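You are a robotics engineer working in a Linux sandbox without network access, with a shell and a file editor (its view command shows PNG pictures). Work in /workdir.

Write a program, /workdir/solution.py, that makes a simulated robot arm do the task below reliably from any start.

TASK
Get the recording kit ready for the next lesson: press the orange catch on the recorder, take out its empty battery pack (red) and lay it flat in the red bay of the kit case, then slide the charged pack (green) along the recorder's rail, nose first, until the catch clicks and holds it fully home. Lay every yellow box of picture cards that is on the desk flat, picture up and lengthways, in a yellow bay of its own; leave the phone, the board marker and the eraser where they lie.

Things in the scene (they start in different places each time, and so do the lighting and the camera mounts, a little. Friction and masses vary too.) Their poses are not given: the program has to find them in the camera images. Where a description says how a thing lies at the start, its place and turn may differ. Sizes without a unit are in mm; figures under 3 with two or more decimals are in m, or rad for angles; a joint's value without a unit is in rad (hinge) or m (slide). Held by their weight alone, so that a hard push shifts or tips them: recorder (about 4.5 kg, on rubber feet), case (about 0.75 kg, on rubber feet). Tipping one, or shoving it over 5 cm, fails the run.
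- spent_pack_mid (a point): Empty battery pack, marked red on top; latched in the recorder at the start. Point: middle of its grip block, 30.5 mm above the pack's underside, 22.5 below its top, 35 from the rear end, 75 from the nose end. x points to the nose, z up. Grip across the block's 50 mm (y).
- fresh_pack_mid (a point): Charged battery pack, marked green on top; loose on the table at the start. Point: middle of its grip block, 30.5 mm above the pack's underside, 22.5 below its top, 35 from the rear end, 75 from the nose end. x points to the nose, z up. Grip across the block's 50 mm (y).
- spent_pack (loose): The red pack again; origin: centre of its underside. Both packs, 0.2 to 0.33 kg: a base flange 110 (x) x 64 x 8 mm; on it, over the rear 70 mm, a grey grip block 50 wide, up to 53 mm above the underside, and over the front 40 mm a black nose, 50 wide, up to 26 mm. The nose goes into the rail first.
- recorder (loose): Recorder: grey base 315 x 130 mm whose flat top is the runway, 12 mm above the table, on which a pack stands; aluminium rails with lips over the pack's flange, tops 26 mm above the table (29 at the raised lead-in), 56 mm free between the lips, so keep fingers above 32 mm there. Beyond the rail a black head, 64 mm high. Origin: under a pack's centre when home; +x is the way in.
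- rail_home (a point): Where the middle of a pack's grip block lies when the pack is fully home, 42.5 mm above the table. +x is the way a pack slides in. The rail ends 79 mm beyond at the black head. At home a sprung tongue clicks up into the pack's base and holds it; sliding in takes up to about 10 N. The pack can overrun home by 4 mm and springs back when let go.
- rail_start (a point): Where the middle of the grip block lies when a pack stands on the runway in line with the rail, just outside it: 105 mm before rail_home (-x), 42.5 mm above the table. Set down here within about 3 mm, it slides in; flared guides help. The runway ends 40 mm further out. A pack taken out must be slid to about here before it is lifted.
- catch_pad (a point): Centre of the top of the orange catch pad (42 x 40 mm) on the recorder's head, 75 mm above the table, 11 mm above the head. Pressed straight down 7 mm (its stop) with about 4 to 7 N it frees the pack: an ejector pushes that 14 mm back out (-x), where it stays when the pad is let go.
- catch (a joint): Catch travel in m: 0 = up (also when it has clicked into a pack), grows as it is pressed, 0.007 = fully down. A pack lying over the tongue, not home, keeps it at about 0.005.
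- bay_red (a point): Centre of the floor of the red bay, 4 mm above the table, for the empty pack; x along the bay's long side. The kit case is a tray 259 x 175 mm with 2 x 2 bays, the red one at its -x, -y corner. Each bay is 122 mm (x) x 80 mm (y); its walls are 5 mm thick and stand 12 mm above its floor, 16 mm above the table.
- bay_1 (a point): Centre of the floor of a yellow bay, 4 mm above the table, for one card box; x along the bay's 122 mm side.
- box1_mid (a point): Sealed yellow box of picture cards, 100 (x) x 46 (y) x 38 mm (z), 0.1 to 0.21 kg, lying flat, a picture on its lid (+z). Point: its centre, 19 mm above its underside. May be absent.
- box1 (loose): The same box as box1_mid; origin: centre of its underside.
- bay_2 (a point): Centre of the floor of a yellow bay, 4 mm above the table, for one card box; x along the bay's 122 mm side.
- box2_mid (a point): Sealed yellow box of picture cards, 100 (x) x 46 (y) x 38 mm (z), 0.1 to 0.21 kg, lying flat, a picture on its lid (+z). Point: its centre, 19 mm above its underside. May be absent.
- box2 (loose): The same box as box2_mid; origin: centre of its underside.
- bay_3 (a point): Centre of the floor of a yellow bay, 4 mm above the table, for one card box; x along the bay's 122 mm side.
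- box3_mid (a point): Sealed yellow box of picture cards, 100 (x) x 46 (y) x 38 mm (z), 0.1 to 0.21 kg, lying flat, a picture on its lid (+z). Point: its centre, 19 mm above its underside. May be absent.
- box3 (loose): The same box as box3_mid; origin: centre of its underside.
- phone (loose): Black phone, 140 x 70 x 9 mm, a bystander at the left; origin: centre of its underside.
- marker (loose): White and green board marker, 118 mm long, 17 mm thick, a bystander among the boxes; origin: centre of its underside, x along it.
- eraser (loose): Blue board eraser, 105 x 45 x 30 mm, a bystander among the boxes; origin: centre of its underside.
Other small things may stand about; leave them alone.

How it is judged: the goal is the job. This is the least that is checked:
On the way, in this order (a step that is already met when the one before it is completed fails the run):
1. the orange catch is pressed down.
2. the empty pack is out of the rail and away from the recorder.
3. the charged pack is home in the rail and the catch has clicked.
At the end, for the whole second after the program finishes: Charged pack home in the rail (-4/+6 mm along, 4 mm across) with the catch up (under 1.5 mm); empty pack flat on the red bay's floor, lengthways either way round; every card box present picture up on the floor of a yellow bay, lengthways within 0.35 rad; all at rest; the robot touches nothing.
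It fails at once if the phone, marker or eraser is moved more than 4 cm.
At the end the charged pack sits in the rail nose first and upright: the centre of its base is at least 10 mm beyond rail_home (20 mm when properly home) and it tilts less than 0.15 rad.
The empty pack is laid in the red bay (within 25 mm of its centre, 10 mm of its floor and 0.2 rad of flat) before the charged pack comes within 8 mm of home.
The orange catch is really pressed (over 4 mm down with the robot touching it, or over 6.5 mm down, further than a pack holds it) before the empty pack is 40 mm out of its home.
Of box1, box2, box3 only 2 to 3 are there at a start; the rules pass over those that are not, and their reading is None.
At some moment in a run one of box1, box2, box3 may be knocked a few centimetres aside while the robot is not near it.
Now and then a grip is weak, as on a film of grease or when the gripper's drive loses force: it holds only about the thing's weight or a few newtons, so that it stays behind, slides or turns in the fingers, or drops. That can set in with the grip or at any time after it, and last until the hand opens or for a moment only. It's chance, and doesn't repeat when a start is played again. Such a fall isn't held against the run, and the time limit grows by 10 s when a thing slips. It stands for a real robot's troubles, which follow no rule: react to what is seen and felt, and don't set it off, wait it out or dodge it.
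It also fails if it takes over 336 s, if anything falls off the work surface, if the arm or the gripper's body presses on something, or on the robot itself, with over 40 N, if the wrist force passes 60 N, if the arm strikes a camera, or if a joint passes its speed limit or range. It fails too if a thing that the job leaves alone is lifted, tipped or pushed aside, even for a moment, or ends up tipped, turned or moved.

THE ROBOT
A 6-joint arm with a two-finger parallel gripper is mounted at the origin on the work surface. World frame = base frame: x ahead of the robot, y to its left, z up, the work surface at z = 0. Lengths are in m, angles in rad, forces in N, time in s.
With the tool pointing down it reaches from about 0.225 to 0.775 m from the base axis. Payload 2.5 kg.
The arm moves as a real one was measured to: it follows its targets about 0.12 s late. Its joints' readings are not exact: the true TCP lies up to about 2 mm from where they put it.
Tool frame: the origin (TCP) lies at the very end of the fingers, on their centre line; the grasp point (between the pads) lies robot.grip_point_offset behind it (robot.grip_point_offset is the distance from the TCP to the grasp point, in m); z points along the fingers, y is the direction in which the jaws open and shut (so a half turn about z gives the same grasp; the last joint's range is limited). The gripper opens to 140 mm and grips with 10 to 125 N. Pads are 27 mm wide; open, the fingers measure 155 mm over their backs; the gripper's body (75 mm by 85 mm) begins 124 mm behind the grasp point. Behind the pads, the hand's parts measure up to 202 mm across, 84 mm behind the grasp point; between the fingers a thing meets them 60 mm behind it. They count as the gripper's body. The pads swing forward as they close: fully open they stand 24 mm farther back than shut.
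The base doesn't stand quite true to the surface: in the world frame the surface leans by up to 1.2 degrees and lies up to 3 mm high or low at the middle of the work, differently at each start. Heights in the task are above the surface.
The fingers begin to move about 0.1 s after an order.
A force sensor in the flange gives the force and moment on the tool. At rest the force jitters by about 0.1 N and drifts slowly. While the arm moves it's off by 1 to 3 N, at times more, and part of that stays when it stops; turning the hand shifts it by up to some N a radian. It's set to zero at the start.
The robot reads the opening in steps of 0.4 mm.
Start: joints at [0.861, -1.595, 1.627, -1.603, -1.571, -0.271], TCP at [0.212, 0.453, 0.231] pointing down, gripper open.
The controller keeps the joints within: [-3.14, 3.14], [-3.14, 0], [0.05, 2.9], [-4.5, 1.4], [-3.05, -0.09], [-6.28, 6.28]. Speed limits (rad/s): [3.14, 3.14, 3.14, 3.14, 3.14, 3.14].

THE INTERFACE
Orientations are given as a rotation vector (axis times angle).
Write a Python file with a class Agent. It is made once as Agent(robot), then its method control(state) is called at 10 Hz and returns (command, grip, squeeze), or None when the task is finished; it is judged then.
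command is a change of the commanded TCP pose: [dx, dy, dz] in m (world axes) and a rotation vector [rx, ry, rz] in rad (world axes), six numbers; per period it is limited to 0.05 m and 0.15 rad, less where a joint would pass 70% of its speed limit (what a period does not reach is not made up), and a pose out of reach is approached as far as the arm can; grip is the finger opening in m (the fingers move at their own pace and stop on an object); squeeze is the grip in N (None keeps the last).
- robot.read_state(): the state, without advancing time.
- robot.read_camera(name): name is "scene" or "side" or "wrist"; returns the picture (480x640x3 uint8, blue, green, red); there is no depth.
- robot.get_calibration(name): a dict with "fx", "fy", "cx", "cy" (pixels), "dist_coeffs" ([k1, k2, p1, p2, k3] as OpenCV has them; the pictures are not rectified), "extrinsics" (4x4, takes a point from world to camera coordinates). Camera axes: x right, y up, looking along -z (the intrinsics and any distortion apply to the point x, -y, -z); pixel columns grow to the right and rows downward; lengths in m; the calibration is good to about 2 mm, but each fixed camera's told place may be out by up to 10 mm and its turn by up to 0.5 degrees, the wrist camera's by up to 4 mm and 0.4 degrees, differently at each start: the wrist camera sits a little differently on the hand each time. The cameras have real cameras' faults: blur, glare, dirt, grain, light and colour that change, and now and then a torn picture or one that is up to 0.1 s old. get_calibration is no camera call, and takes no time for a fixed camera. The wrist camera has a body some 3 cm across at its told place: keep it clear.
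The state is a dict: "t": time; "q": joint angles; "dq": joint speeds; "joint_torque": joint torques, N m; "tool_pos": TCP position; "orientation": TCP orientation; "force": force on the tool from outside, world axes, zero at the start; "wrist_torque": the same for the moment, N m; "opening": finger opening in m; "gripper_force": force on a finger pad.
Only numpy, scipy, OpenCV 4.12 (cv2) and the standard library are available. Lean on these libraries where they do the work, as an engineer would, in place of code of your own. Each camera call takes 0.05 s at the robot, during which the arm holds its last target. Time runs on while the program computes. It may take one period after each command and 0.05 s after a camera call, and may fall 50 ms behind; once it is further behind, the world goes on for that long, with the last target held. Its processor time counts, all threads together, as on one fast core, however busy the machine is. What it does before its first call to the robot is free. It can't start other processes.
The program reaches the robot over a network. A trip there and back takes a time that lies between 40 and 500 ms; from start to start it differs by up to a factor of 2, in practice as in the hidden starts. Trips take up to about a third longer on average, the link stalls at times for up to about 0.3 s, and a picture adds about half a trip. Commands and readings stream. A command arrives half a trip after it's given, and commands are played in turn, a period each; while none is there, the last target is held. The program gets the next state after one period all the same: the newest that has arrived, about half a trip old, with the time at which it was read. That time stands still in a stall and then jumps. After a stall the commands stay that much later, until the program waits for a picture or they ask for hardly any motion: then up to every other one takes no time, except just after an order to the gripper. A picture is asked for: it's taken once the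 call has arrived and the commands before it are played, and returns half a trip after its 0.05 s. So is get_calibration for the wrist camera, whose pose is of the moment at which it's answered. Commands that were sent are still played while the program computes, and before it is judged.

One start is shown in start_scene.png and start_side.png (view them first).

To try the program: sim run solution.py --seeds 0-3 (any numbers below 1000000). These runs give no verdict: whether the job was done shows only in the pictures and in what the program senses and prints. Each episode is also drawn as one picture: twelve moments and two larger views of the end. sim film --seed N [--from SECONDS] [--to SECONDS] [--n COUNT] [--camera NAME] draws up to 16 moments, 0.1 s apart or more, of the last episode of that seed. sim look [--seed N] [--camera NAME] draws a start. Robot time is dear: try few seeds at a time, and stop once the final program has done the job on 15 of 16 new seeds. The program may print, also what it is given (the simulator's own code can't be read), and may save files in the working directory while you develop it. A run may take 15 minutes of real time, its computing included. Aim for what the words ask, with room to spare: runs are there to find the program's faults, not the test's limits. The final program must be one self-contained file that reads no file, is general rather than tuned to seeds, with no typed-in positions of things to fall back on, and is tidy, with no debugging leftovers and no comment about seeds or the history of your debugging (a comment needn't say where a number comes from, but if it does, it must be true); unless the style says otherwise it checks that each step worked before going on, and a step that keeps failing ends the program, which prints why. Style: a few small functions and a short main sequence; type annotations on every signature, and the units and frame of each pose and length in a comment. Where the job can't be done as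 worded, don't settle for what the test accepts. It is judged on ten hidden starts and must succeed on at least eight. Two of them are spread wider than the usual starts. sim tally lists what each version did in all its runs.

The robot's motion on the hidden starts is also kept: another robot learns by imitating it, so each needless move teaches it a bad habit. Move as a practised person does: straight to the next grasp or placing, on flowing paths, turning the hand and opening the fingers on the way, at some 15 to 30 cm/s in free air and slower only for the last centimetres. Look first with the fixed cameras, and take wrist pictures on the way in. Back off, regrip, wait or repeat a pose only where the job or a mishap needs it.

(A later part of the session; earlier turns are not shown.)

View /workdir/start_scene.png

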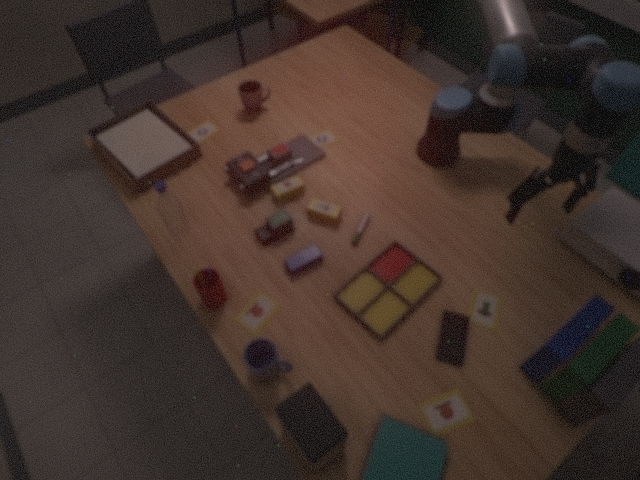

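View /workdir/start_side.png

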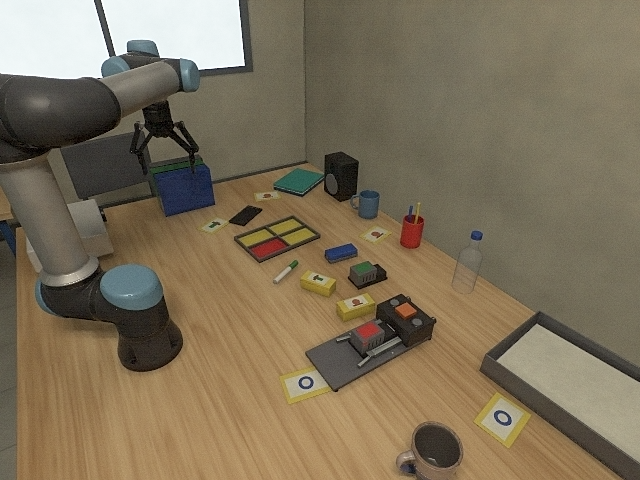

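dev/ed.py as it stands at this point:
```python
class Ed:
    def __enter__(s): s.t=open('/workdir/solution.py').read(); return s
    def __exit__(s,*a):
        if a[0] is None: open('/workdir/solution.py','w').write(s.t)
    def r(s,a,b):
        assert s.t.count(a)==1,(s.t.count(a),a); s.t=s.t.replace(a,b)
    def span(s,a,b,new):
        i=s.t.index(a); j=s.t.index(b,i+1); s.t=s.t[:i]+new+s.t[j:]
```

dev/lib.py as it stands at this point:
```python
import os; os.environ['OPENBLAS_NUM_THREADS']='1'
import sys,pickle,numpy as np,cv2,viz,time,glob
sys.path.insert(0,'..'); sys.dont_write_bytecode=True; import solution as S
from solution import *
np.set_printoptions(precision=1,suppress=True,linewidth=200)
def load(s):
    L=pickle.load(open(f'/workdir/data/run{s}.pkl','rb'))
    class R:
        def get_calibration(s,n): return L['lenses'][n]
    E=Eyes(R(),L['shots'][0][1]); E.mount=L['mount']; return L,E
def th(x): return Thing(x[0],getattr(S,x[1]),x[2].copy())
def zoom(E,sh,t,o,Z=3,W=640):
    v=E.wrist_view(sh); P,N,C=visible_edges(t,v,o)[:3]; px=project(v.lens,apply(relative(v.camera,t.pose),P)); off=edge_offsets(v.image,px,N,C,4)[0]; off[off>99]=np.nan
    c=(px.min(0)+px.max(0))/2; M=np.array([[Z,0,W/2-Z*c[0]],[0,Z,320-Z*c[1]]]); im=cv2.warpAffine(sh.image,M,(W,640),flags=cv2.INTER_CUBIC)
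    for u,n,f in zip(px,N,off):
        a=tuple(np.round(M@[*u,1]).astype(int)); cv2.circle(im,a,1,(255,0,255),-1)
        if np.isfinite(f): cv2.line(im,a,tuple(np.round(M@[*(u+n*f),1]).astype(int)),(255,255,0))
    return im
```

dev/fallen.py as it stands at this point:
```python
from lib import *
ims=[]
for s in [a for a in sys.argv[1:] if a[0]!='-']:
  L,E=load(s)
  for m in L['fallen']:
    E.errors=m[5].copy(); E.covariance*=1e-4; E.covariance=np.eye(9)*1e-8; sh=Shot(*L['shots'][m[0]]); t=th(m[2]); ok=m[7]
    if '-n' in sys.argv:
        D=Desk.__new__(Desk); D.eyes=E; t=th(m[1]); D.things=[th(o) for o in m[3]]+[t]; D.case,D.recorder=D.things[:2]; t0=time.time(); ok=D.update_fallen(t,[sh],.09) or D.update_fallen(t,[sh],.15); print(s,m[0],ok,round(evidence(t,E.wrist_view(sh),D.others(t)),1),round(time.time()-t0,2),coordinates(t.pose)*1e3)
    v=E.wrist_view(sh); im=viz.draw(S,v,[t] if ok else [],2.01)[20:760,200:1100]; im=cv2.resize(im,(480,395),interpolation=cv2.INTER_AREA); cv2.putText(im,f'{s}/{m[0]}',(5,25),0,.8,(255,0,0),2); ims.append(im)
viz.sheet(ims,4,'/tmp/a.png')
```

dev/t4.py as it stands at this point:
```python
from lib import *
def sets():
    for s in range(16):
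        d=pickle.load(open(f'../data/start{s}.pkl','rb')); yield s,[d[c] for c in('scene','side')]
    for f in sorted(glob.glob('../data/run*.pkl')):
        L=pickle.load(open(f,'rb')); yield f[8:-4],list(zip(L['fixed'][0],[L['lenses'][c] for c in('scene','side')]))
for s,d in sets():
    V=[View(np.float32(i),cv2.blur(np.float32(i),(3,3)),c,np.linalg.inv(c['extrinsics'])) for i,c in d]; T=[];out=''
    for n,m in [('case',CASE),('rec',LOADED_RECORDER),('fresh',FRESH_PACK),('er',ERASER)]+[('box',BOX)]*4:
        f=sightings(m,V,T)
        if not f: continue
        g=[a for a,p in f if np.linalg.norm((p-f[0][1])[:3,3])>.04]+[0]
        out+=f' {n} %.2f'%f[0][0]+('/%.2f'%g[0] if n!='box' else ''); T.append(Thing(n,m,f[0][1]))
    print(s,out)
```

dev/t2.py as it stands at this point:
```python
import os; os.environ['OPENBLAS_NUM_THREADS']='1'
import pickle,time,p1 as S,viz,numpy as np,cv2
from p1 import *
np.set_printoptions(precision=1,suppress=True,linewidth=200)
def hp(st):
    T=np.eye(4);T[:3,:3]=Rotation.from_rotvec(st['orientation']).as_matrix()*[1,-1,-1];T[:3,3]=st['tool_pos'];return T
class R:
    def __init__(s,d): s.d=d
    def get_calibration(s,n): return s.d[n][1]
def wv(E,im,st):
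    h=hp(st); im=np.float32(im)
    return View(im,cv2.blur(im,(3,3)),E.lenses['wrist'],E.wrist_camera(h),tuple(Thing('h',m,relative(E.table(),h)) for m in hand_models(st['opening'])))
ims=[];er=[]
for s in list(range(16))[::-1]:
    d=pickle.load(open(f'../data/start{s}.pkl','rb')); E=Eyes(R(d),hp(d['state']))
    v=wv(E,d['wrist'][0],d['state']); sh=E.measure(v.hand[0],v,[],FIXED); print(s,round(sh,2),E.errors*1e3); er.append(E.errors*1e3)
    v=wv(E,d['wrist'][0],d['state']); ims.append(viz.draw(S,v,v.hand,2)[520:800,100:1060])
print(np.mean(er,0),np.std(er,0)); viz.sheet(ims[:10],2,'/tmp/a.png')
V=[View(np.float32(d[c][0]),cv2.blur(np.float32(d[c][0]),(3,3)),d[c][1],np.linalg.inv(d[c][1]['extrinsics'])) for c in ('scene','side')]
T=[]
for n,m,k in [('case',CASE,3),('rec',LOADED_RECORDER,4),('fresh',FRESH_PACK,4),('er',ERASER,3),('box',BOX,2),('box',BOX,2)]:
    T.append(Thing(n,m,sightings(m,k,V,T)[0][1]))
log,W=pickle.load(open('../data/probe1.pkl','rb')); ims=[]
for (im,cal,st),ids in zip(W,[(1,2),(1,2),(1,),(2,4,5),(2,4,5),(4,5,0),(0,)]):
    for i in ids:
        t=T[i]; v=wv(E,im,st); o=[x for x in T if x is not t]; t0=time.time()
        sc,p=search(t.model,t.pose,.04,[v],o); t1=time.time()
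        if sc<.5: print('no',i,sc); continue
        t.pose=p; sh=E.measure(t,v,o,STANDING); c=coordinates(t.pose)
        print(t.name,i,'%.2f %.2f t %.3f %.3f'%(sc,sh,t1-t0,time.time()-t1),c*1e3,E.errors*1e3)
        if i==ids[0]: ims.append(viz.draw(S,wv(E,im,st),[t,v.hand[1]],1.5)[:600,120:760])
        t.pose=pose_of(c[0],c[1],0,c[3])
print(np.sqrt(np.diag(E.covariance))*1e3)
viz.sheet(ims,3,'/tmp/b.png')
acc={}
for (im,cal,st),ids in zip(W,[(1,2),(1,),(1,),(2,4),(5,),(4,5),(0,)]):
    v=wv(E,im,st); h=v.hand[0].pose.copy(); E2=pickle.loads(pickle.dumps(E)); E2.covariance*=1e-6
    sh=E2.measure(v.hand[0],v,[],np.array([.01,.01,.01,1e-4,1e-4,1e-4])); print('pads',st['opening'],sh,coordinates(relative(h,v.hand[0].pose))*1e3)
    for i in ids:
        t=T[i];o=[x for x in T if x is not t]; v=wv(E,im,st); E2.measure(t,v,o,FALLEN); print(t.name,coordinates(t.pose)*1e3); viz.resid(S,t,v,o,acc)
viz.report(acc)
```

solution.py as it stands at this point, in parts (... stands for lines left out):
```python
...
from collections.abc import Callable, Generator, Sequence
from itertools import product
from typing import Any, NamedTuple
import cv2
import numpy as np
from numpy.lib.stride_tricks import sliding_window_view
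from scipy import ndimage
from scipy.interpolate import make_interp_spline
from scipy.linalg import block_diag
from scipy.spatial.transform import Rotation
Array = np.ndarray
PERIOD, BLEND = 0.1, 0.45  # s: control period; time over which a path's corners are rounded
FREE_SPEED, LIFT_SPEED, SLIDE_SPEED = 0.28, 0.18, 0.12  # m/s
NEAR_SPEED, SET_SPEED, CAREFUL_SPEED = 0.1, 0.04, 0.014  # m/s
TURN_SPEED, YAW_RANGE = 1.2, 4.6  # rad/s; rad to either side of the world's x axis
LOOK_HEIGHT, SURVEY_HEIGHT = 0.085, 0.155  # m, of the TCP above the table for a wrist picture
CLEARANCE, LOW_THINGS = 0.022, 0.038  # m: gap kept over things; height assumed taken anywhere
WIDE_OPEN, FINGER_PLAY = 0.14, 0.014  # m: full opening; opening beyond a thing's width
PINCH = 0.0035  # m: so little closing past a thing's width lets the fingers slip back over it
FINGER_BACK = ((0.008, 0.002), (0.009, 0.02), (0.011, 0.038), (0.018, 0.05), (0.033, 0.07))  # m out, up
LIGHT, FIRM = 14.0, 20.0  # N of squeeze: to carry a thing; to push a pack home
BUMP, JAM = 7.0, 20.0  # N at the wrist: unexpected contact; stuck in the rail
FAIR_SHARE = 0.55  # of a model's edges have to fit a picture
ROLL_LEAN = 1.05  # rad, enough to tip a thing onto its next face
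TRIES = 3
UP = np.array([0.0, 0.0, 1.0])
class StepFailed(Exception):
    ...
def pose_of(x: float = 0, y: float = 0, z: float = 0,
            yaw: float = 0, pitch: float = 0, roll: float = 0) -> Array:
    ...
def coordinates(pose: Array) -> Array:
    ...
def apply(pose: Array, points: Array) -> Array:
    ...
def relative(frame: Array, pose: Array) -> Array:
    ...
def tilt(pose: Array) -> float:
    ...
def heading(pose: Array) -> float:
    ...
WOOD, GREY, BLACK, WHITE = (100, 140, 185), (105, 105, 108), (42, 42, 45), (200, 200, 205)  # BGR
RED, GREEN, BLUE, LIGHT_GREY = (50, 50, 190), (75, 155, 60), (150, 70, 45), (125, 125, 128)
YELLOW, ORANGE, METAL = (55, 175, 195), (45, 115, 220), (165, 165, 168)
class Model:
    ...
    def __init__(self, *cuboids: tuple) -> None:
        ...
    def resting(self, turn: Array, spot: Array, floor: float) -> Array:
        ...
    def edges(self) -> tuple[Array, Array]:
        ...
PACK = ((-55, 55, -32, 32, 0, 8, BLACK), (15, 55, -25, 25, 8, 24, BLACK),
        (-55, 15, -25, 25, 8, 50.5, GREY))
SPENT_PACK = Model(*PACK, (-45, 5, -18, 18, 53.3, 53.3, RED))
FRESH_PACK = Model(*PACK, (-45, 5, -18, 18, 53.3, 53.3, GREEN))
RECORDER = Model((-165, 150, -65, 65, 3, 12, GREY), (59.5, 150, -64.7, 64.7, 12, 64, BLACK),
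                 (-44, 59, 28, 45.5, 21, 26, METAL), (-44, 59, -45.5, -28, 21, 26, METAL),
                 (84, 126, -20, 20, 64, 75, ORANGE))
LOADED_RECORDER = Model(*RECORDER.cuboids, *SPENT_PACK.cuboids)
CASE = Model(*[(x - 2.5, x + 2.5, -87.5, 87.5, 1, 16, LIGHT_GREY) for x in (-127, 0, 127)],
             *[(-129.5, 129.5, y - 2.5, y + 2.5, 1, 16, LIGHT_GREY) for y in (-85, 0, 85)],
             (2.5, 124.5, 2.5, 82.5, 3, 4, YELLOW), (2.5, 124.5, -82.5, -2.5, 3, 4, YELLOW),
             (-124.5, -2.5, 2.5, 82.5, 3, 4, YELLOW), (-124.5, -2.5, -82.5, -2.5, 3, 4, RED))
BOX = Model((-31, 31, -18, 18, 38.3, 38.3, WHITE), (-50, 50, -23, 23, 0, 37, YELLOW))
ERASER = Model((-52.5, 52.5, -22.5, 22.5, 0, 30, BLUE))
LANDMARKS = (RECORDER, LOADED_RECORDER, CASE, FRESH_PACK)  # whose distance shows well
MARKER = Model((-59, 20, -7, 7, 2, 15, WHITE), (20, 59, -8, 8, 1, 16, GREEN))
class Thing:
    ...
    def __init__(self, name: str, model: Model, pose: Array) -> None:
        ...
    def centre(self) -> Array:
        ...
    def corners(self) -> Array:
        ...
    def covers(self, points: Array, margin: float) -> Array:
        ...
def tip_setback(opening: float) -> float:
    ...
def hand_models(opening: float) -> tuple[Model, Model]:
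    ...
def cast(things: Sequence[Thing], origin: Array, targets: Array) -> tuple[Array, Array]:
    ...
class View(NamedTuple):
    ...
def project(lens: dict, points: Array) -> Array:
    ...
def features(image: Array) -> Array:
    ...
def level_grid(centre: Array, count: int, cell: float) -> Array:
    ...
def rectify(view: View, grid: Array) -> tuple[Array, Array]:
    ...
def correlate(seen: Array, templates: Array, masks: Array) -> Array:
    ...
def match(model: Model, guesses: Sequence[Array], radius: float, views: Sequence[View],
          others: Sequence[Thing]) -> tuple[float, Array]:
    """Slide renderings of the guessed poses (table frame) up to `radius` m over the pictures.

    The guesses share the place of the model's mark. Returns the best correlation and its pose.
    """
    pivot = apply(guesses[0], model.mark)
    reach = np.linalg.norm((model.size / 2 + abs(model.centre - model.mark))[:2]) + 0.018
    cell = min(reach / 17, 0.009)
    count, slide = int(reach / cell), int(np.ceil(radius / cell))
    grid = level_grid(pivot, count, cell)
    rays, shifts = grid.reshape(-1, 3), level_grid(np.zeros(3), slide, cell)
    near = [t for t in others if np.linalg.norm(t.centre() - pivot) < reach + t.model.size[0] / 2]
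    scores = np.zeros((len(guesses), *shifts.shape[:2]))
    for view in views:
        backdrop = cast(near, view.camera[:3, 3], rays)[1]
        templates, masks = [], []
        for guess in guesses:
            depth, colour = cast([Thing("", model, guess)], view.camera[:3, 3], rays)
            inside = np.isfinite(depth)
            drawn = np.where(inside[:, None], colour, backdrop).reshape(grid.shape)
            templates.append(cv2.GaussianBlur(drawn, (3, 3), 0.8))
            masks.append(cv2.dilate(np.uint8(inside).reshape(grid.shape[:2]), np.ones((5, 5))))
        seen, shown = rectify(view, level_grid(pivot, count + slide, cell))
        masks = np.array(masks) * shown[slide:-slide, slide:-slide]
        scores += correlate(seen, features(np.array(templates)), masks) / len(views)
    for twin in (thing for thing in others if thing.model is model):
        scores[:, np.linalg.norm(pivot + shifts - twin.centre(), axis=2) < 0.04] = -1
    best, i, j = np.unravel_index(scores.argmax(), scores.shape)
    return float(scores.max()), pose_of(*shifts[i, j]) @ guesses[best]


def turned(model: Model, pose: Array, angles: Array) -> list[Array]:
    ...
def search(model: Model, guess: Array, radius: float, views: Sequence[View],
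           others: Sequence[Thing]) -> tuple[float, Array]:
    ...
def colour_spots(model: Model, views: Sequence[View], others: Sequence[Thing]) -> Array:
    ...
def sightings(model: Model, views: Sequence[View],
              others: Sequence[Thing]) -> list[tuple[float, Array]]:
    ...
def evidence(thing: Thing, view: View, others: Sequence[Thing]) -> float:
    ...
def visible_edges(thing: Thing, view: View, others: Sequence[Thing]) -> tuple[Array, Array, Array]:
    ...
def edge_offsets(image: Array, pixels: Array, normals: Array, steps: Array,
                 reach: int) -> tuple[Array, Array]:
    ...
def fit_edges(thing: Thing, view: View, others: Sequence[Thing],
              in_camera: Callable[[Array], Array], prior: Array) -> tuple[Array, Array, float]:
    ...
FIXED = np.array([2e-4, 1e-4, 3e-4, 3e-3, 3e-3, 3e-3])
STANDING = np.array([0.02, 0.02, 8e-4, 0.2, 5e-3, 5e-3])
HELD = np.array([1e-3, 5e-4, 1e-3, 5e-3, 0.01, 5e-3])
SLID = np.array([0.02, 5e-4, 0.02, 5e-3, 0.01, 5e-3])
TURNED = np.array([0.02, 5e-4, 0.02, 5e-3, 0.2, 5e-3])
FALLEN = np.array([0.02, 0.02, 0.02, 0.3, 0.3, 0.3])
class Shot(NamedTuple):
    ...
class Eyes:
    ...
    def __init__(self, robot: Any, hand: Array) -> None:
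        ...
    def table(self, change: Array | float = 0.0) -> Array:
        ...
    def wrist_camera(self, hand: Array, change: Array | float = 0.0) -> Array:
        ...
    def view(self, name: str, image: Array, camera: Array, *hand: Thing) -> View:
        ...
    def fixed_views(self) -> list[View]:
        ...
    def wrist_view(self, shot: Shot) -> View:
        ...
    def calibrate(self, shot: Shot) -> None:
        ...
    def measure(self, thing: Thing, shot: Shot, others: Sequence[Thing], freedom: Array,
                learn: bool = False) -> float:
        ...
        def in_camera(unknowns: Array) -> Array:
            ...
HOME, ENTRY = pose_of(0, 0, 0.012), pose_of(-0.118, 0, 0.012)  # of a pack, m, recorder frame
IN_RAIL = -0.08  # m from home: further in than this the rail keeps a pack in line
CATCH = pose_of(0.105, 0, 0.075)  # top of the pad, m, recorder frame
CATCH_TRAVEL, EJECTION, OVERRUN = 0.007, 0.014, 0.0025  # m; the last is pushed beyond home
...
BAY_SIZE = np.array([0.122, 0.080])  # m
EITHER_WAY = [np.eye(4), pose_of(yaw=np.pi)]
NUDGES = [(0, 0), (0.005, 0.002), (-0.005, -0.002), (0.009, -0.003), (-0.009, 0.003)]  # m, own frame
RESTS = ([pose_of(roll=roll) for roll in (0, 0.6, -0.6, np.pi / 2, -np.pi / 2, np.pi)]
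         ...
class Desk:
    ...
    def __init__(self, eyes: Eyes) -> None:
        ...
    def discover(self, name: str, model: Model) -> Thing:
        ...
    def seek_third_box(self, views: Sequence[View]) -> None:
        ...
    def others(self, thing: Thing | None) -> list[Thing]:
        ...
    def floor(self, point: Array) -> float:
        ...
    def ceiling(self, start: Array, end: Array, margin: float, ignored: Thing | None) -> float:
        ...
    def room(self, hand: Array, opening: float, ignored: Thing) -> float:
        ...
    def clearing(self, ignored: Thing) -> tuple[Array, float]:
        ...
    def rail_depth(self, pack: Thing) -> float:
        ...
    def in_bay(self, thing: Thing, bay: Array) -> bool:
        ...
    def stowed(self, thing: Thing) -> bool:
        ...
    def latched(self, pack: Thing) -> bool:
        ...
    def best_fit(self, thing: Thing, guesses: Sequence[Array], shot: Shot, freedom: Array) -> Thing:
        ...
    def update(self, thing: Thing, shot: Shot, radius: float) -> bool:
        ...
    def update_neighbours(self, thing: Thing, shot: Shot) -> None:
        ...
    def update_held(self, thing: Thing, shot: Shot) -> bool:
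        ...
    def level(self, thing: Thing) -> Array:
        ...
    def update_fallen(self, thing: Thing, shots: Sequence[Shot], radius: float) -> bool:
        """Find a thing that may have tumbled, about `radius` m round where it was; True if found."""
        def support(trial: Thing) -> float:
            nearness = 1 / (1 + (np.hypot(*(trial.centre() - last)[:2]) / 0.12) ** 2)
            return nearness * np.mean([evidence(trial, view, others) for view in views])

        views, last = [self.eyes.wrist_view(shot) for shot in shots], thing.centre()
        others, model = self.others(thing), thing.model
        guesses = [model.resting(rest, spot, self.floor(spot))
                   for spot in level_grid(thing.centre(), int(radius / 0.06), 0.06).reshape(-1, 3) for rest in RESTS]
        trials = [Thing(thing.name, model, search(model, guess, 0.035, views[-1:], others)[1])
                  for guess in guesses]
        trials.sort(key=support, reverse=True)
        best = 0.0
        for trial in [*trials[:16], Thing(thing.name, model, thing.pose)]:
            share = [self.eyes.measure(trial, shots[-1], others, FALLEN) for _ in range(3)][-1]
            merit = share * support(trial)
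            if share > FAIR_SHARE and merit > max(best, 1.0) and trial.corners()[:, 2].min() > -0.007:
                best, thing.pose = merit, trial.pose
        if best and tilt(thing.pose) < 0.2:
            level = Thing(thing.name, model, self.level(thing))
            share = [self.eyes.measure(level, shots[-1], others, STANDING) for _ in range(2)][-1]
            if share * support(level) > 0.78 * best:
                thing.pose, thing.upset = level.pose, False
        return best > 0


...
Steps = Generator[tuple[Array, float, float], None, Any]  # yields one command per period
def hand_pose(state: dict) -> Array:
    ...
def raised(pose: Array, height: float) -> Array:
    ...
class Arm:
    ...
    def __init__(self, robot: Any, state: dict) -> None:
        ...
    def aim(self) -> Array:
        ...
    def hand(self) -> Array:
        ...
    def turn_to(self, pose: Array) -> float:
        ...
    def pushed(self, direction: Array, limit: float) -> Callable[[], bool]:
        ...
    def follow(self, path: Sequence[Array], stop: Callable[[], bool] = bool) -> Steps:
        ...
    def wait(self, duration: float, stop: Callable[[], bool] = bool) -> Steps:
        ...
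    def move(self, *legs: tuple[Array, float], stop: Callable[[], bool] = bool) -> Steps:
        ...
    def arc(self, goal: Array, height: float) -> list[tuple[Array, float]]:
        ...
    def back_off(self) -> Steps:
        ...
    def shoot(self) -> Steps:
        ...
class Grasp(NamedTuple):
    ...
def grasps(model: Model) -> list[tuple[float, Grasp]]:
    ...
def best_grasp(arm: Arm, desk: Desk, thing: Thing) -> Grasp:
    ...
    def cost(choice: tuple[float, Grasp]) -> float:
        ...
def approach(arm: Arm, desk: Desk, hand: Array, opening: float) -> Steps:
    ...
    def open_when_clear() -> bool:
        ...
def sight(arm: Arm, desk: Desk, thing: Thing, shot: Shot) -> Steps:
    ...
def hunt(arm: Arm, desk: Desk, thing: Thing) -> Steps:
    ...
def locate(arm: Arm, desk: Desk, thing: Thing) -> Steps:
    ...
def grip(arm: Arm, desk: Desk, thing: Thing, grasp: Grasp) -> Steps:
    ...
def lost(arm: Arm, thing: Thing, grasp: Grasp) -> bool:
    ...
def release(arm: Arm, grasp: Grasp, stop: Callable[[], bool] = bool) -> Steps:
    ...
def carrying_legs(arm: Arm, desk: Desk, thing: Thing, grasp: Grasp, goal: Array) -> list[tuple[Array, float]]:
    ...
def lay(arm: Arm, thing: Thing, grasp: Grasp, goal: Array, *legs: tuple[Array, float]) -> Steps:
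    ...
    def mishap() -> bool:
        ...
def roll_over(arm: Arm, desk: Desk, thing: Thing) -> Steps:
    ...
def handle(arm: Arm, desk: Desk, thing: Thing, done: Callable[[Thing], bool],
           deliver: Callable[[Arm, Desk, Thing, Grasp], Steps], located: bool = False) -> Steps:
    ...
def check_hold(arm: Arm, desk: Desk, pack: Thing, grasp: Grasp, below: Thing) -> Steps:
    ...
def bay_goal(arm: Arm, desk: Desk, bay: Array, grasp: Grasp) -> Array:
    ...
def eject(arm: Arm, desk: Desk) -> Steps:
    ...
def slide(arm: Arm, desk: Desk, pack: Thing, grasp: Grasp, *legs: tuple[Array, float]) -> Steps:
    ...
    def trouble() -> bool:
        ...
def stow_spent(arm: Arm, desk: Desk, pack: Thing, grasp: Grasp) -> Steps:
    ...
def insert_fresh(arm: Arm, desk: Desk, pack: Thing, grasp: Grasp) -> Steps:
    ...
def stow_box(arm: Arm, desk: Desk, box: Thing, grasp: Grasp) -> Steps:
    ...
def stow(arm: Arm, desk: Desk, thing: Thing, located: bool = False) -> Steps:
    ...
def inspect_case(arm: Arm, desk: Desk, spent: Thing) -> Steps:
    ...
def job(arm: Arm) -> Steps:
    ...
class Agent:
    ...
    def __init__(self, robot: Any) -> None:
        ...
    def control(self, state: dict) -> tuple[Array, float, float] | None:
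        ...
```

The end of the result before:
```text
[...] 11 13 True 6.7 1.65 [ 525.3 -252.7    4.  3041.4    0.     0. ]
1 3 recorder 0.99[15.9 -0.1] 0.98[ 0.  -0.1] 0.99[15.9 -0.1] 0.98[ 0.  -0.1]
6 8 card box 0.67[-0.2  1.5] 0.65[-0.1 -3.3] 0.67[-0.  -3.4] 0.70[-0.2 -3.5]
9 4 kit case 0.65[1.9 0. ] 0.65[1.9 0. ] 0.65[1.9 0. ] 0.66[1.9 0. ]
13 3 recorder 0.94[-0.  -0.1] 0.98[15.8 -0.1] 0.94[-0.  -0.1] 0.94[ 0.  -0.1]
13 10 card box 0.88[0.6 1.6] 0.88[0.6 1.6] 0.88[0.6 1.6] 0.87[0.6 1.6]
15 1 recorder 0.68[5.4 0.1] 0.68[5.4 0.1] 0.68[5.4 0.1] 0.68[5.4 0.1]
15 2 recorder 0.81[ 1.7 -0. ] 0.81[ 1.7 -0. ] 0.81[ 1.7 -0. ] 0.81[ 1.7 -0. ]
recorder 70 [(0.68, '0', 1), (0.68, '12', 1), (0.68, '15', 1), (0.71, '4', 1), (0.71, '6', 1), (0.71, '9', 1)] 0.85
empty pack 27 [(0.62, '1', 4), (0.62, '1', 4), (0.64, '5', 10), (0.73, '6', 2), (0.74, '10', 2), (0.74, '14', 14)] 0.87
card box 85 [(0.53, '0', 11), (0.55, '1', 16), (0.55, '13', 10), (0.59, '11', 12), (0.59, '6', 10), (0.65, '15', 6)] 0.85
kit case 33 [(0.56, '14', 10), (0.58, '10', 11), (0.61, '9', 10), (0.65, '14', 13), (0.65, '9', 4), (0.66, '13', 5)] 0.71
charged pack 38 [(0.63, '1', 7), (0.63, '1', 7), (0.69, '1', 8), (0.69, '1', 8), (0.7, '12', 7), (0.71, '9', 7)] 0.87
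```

```bash
cd /workdir/dev; python3 - <<'E'
from ed import Ed
with Ed() as e:
    e.r("        trial = self.best_fit(thing, [pose @ pose_of(*nudge) for nudge in NUDGES]","        nudges = NUDGES if radius > 0 or thing is self.case else NUDGES[:1]\n        trial = self.best_fit(thing, [pose @ pose_of(*nudge) for nudge in nudges]")
    e.r("FAIR_SHARE = 0.55","FAIR_SHARE = 0.5")
from lib import *
L,E=load(1); m=[m for m in L['fallen'] if m[0]==21][0]; E.errors=m[5]; sh=Shot(*L['shots'][21]); o=[th(x) for x in m[3]]
for x in o: print(x.name,coordinates(x.pose)*1e3)
print('\n'.join(x[:120] for x in L['txt'] if float(x.split()[0])>101))
ims=[viz.draw(S,E.wrist_view(Shot(*L['shots'][i])),o,1) for i in (15,20,21)]
L,E=load(0); m=[m for m in L['meas'] if m[0]==11]; print([(x[1][0],x[7]) for x in m]); E.errors=m[0][5]; ims.append(viz.draw(S,E.wrist_view(Shot(*L['shots'][11])),[th(x[2]) for x in m],1))
viz.sheet(ims,2,'/tmp/a.png')
E
```

View /tmp/a.png

```text
kit case [394.6 352.5   0.  -18.5   0.    0. ]
recorder [ 555.  -211.4    0.   233.     0.     0. ]
charged pack [ 553.5 -211.7   12.   233.     0.     0. ]
eraser [  575.9    87.6     0.  -3078.9     0.      0. ]
card box [455.3 392.1   4.    0.3   0.    0. ]
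card box [456.2 314.2   4.  -55.3   0.    0. ]
marker [  467.8    -4.7     0.  -2416.2     0.      0. ]
empty pack [330.  311.7   4.  -19.6   0.    0. ]
101.6 !FALLEN 19 card box True True [ 514.5  318.    31.3 3085.3 -744.2    6.9] [515.4 317.4  32.  -52.9 755.4  -3.7]
101.6 > grip card box
106.6 > stow_box card box
106.6 > lay card box
109.1 > release
109.4 > locate card box
111.9    meas 20 card box STANDING 0.75 0.84 [657.9 176.8   0.  611.8] [ 1.8  1.4 -0.6 -0.8 -1.8  1.  -0.  24.2  0.7]
111.9    meas 20 eraser STANDING 0.78 0.83 [  575.9    87.6     0.  -3078.9] [ 1.8  1.4 -0.6 -0.8 -1.8  1.  -0.  24.2  0
111.9 > grip card box
113.4 > stow_box card box
113.4 > lay card box
114.9 !INJECT card box
115.8 > release
116.1 !FAIL lay
116.1 !FAIL stow_box
116.1 > locate card box
116.1 > hunt card box
117.7    meas 21 card box STANDING 0.83 0.76 [455.3 392.1   4.    0.3] [ 1.8  1.4 -0.6 -0.8 -1.8  1.  -0.  24.2  0.7]
117.7    meas 21 card box STANDING 0.62 0.50 [444.5 318.3   4.  246.3] [ 1.8  1.4 -0.6 -0.8 -1.8  1.  -0.  24.2  0.7]
117.7    MISS 21 card box 0.62
117.7    meas 21 kit case STANDING 0.62 0.72 [394.6 352.5   0.  -18.5] [ 1.7  1.4 -0.5 -0.8 -2.2  1.3 -0.1 24.2  0.5]
117.7 !FALLEN 21 card box False True [379.1 359.7  82.   78.9 -32.9  -1. ] [379.1 359.7  82.   78.9 -32.9  -1. ]
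121.4    meas 22 card box STANDING 0.84 0.76 [455.3 391.3   4.    4.3] [ 1.7  1.4 -0.5 -0.8 -2.2  1.3 -0.1 24.2  0.5]
121.4    meas 22 card box STANDING 0.60 0.50 [443.9 315.    4.  241.6] [ 1.7  1.4 -0.5 -0.8 -2.2  1.3 -0.1 24.2  0.5]
121.4    MISS 22 card box 0.6
121.4    meas 22 kit case STANDING 0.60 0.68 [394.6 351.8   0.  -18.9] [ 1.7  1.3 -0.5 -0.8 -2.3  1.5 -0.1 24.4  0.2]
121.4 !FALLEN 22 card box False True [379.1 359.7  82.   78.9 -32.9  -1. ] [379.1 359.7  82.   78.9 -32.9  -1. ]
125.2    meas 23 card box STANDING 0.84 1.00 [456.  390.3   4.   -3.4] [ 1.7  1.3 -0.5 -0.8 -2.3  1.5 -0.1 24.4  0.2]
125.2    meas 23 card box STANDING 0.64 0.31 [454.5 310.    4.  309.2] [ 1.7  1.3 -0.5 -0.8 -2.3  1.5 -0.1 24.4  0.2]
125.2    MISS 23 card box 0.64
125.2    meas 23 kit case STANDING 0.64 0.78 [395.4 350.8   0.  -19.4] [ 1.7  1.2 -0.5 -0.8 -2.2  1.9 -0.1 24.1  0.2]
125.2 !FALLEN 23 card box True True [379.1 359.7  82.   78.9 -32.9  -1. ] [  446.2   320.9    57.6  2881.8 -1274.4 -2605
128.4 !FALLEN 24 card box False True [  446.2   320.9    57.6  2881.8 -1274.4 -2605.5] [  446.2   320.9    57.6  2881.8 
[('card box', 0.5507246376811594), ('card box', 0.6888888888888889)]
```

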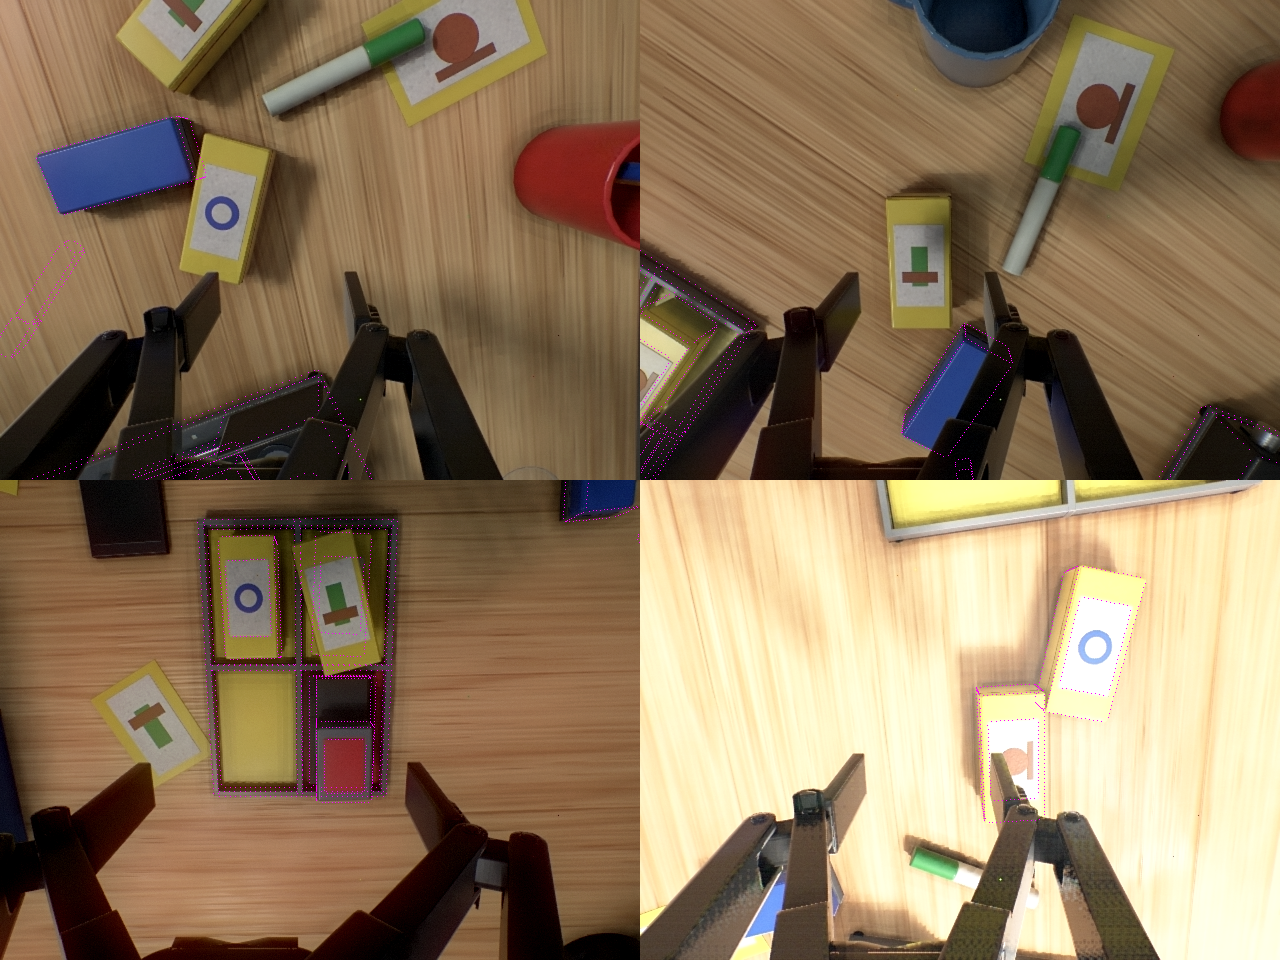

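```bash
cd /workdir/dev; python3 - <<'E'
from ed import Ed
with Ed() as e:
    e.r("FAIR_SHARE = 0.5","FAIR_SHARE = 0.53")
    e.r("        scores[:, np.linalg.norm(pivot + shifts - twin.centre(), axis=2) < 0.04] = -1","        scores[:, np.linalg.norm((pivot + shifts - twin.centre()) * [1, 1, 2], axis=2) < 0.04] = -1")
    e.span("        guesses = [model.resting(rest","        trials = [Thing(thing.name, model, search",'''        spots = level_grid(last, int(radius / 0.06), 0.06).reshape(-1, 3)
        guesses = [model.resting(rest, spot, self.floor(spot)) for spot in spots for rest in RESTS]
        guesses += [model.resting(RESTS[0], apply(below.pose, below.model.mark), below.corners()[:, 2].max())
                    for below in others if below.covers(last, radius)]
''')
from lib import *
exec(open('t4.py').read().split('for s,d in sets')[0]); ims=[]
for s,d in sets():
    V=[View(np.float32(i),cv2.blur(np.float32(i),(3,3)),c,np.linalg.inv(c['extrinsics'])) for i,c in d]; T=[];out=''
    for n,m in [('case',CASE),('rec',LOADED_RECORDER),('fresh',FRESH_PACK),('er',ERASER)]+[('box',BOX)]*4:
        f=sightings(m,V,T)
        if not f: continue
        t=Thing(n,m,f[0][1])
        if n=='box': out+=' | %.2f e %.1f %.1f'%(f[0][0],*[evidence(t,v,T) for v in V])
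        T.append(t)
        if n=='box' and f[0][0]<.48: break
    print(s,out)
    if s in(1,10,14): ims.append(viz.draw(S,V[1],T[4:],2.5)[450:1000,500:1140])
viz.sheet(ims,3,'/tmp/b.png')
E
python3 fallen.py 1 -n | tail -4
```

View /tmp/b.png

```text
0  | 0.74 e 3.3 4.3 | 0.74 e 3.3 4.8 | 0.33 e 1.1 2.4
1  | 0.59 e 2.5 3.8 | 0.58 e 2.5 3.5 | 0.54 e 2.4 3.4 | 0.55 e 1.8 3.1
2  | 0.72 e 3.3 4.8 | 0.70 e 3.3 4.6 | 0.66 e 3.4 4.4 | 0.33 e 0.4 1.8
3  | 0.64 e 3.1 4.5 | 0.59 e 3.4 4.0 | 0.58 e 3.3 3.6 | 0.32 e 1.1 1.0
4  | 0.71 e 3.0 5.2 | 0.69 e 2.6 4.1 | 0.41 e 0.1 2.7
5  | 0.71 e 3.4 4.1 | 0.68 e 3.3 4.6 | 0.35 e 1.4 1.7
6  | 0.73 e 3.2 5.5 | 0.72 e 3.2 5.3 | 0.68 e 2.9 5.7 | 0.39 e 0.6 0.6
7  | 0.73 e 3.0 5.0 | 0.68 e 2.8 4.3 | 0.66 e 2.2 4.8 | 0.39 e 0.5 1.1
8  | 0.62 e 2.5 4.2 | 0.61 e 2.1 4.3 | 0.36 e 0.6 0.8
9  | 0.71 e 3.2 3.3 | 0.61 e 3.1 3.5 | 0.34 e 0.1 0.3
10  | 0.69 e 2.6 5.3 | 0.65 e 3.0 3.6 | 0.27 e 0.7 2.2
11  | 0.70 e 3.2 3.6 | 0.68 e 3.3 5.5 | 0.65 e 3.1 4.5 | 0.28 e 1.2 1.3
12  | 0.65 e 2.7 5.3 | 0.61 e 3.0 4.9 | 0.57 e 2.0 4.7 | 0.25 e 1.3 1.0
13  | 0.76 e 3.4 4.9 | 0.72 e 2.8 3.9 | 0.26 e 0.5 2.1
14  | 0.70 e 3.3 4.5 | 0.64 e 2.6 3.0 | 0.39 e 0.7 2.0
15  | 0.67 e 2.5 5.1 | 0.61 e 2.0 4.3 | 0.57 e 2.1 3.6 | 0.29 e 1.3 0.9
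run0  | 0.74 e 3.4 4.8 | 0.74 e 3.1 4.3 | 0.44 e 1.1 2.3
run1  | 0.58 e 2.6 3.2 | 0.58 e 2.1 4.3 | 0.54 e 2.3 3.4 | 0.32 e 0.8 2.3
run10  | 0.69 e 2.7 5.3 | 0.65 e 3.0 3.7 | 0.42 e 1.4 1.0
run11  | 0.68 e 2.9 3.4 | 0.65 e 3.1 4.7 | 0.62 e 2.7 4.3 | 0.27 e 1.1 1.6
run12  | 0.66 e 2.6 5.4 | 0.61 e 2.9 5.0 | 0.56 e 1.9 4.7 | 0.27 e 1.2 1.1
run13  | 0.76 e 3.4 4.9 | 0.72 e 2.8 3.9 | 0.31 e 0.6 0.9
run14  | 0.69 e 3.1 4.5 | 0.63 e 2.5 3.0 | 0.27 e 1.5 1.4
run15  | 0.67 e 2.4 5.2 | 0.61 e 2.2 4.1 | 0.57 e 2.2 3.5 | 0.24 e 0.4 1.2
run2  | 0.72 e 3.3 4.8 | 0.70 e 3.3 4.5 | 0.66 e 3.4 4.5 | 0.32 e 0.4 1.8
run3  | 0.64 e 3.1 4.4 | 0.58 e 3.3 4.0 | 0.55 e 3.3 3.6 | 0.32 e 1.1 1.0
run4  | 0.71 e 3.0 5.2 | 0.67 e 2.5 4.0 | 0.41 e 0.1 2.1
run5  | 0.71 e 3.4 4.1 | 0.67 e 3.2 4.5 | 0.38 e 1.4 2.8
run6  | 0.72 e 3.0 5.4 | 0.72 e 3.2 5.3 | 0.69 e 2.9 5.7 | 0.38 e 0.5 0.7
run7  | 0.73 e 3.1 5.0 | 0.67 e 2.5 4.2 | 0.66 e 2.2 4.6 | 0.34 e 0.0 0.2
run8  | 0.62 e 2.5 4.2 | 0.61 e 2.5 4.2 | 0.35 e 0.8 0.9
run9  | 0.71 e 3.2 3.2 | 0.62 e 3.1 3.5 | 0.34 e 0.1 0.3
1 21 True 4.8 1.67 [446.4 318.7  40.8 240.8  -7.1 -10.5]
1 22 True 4.8 1.61 [447.2 317.5  40.9 246.4 -29.3 -31.3]
1 23 True 4.7 1.77 [447.1 318.   41.6 243.5 -20.8   8. ]
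1 24 True 2.6 1.6 [ 415.4  315.7   39.5 1547.7 -116.9 3132.2]
```

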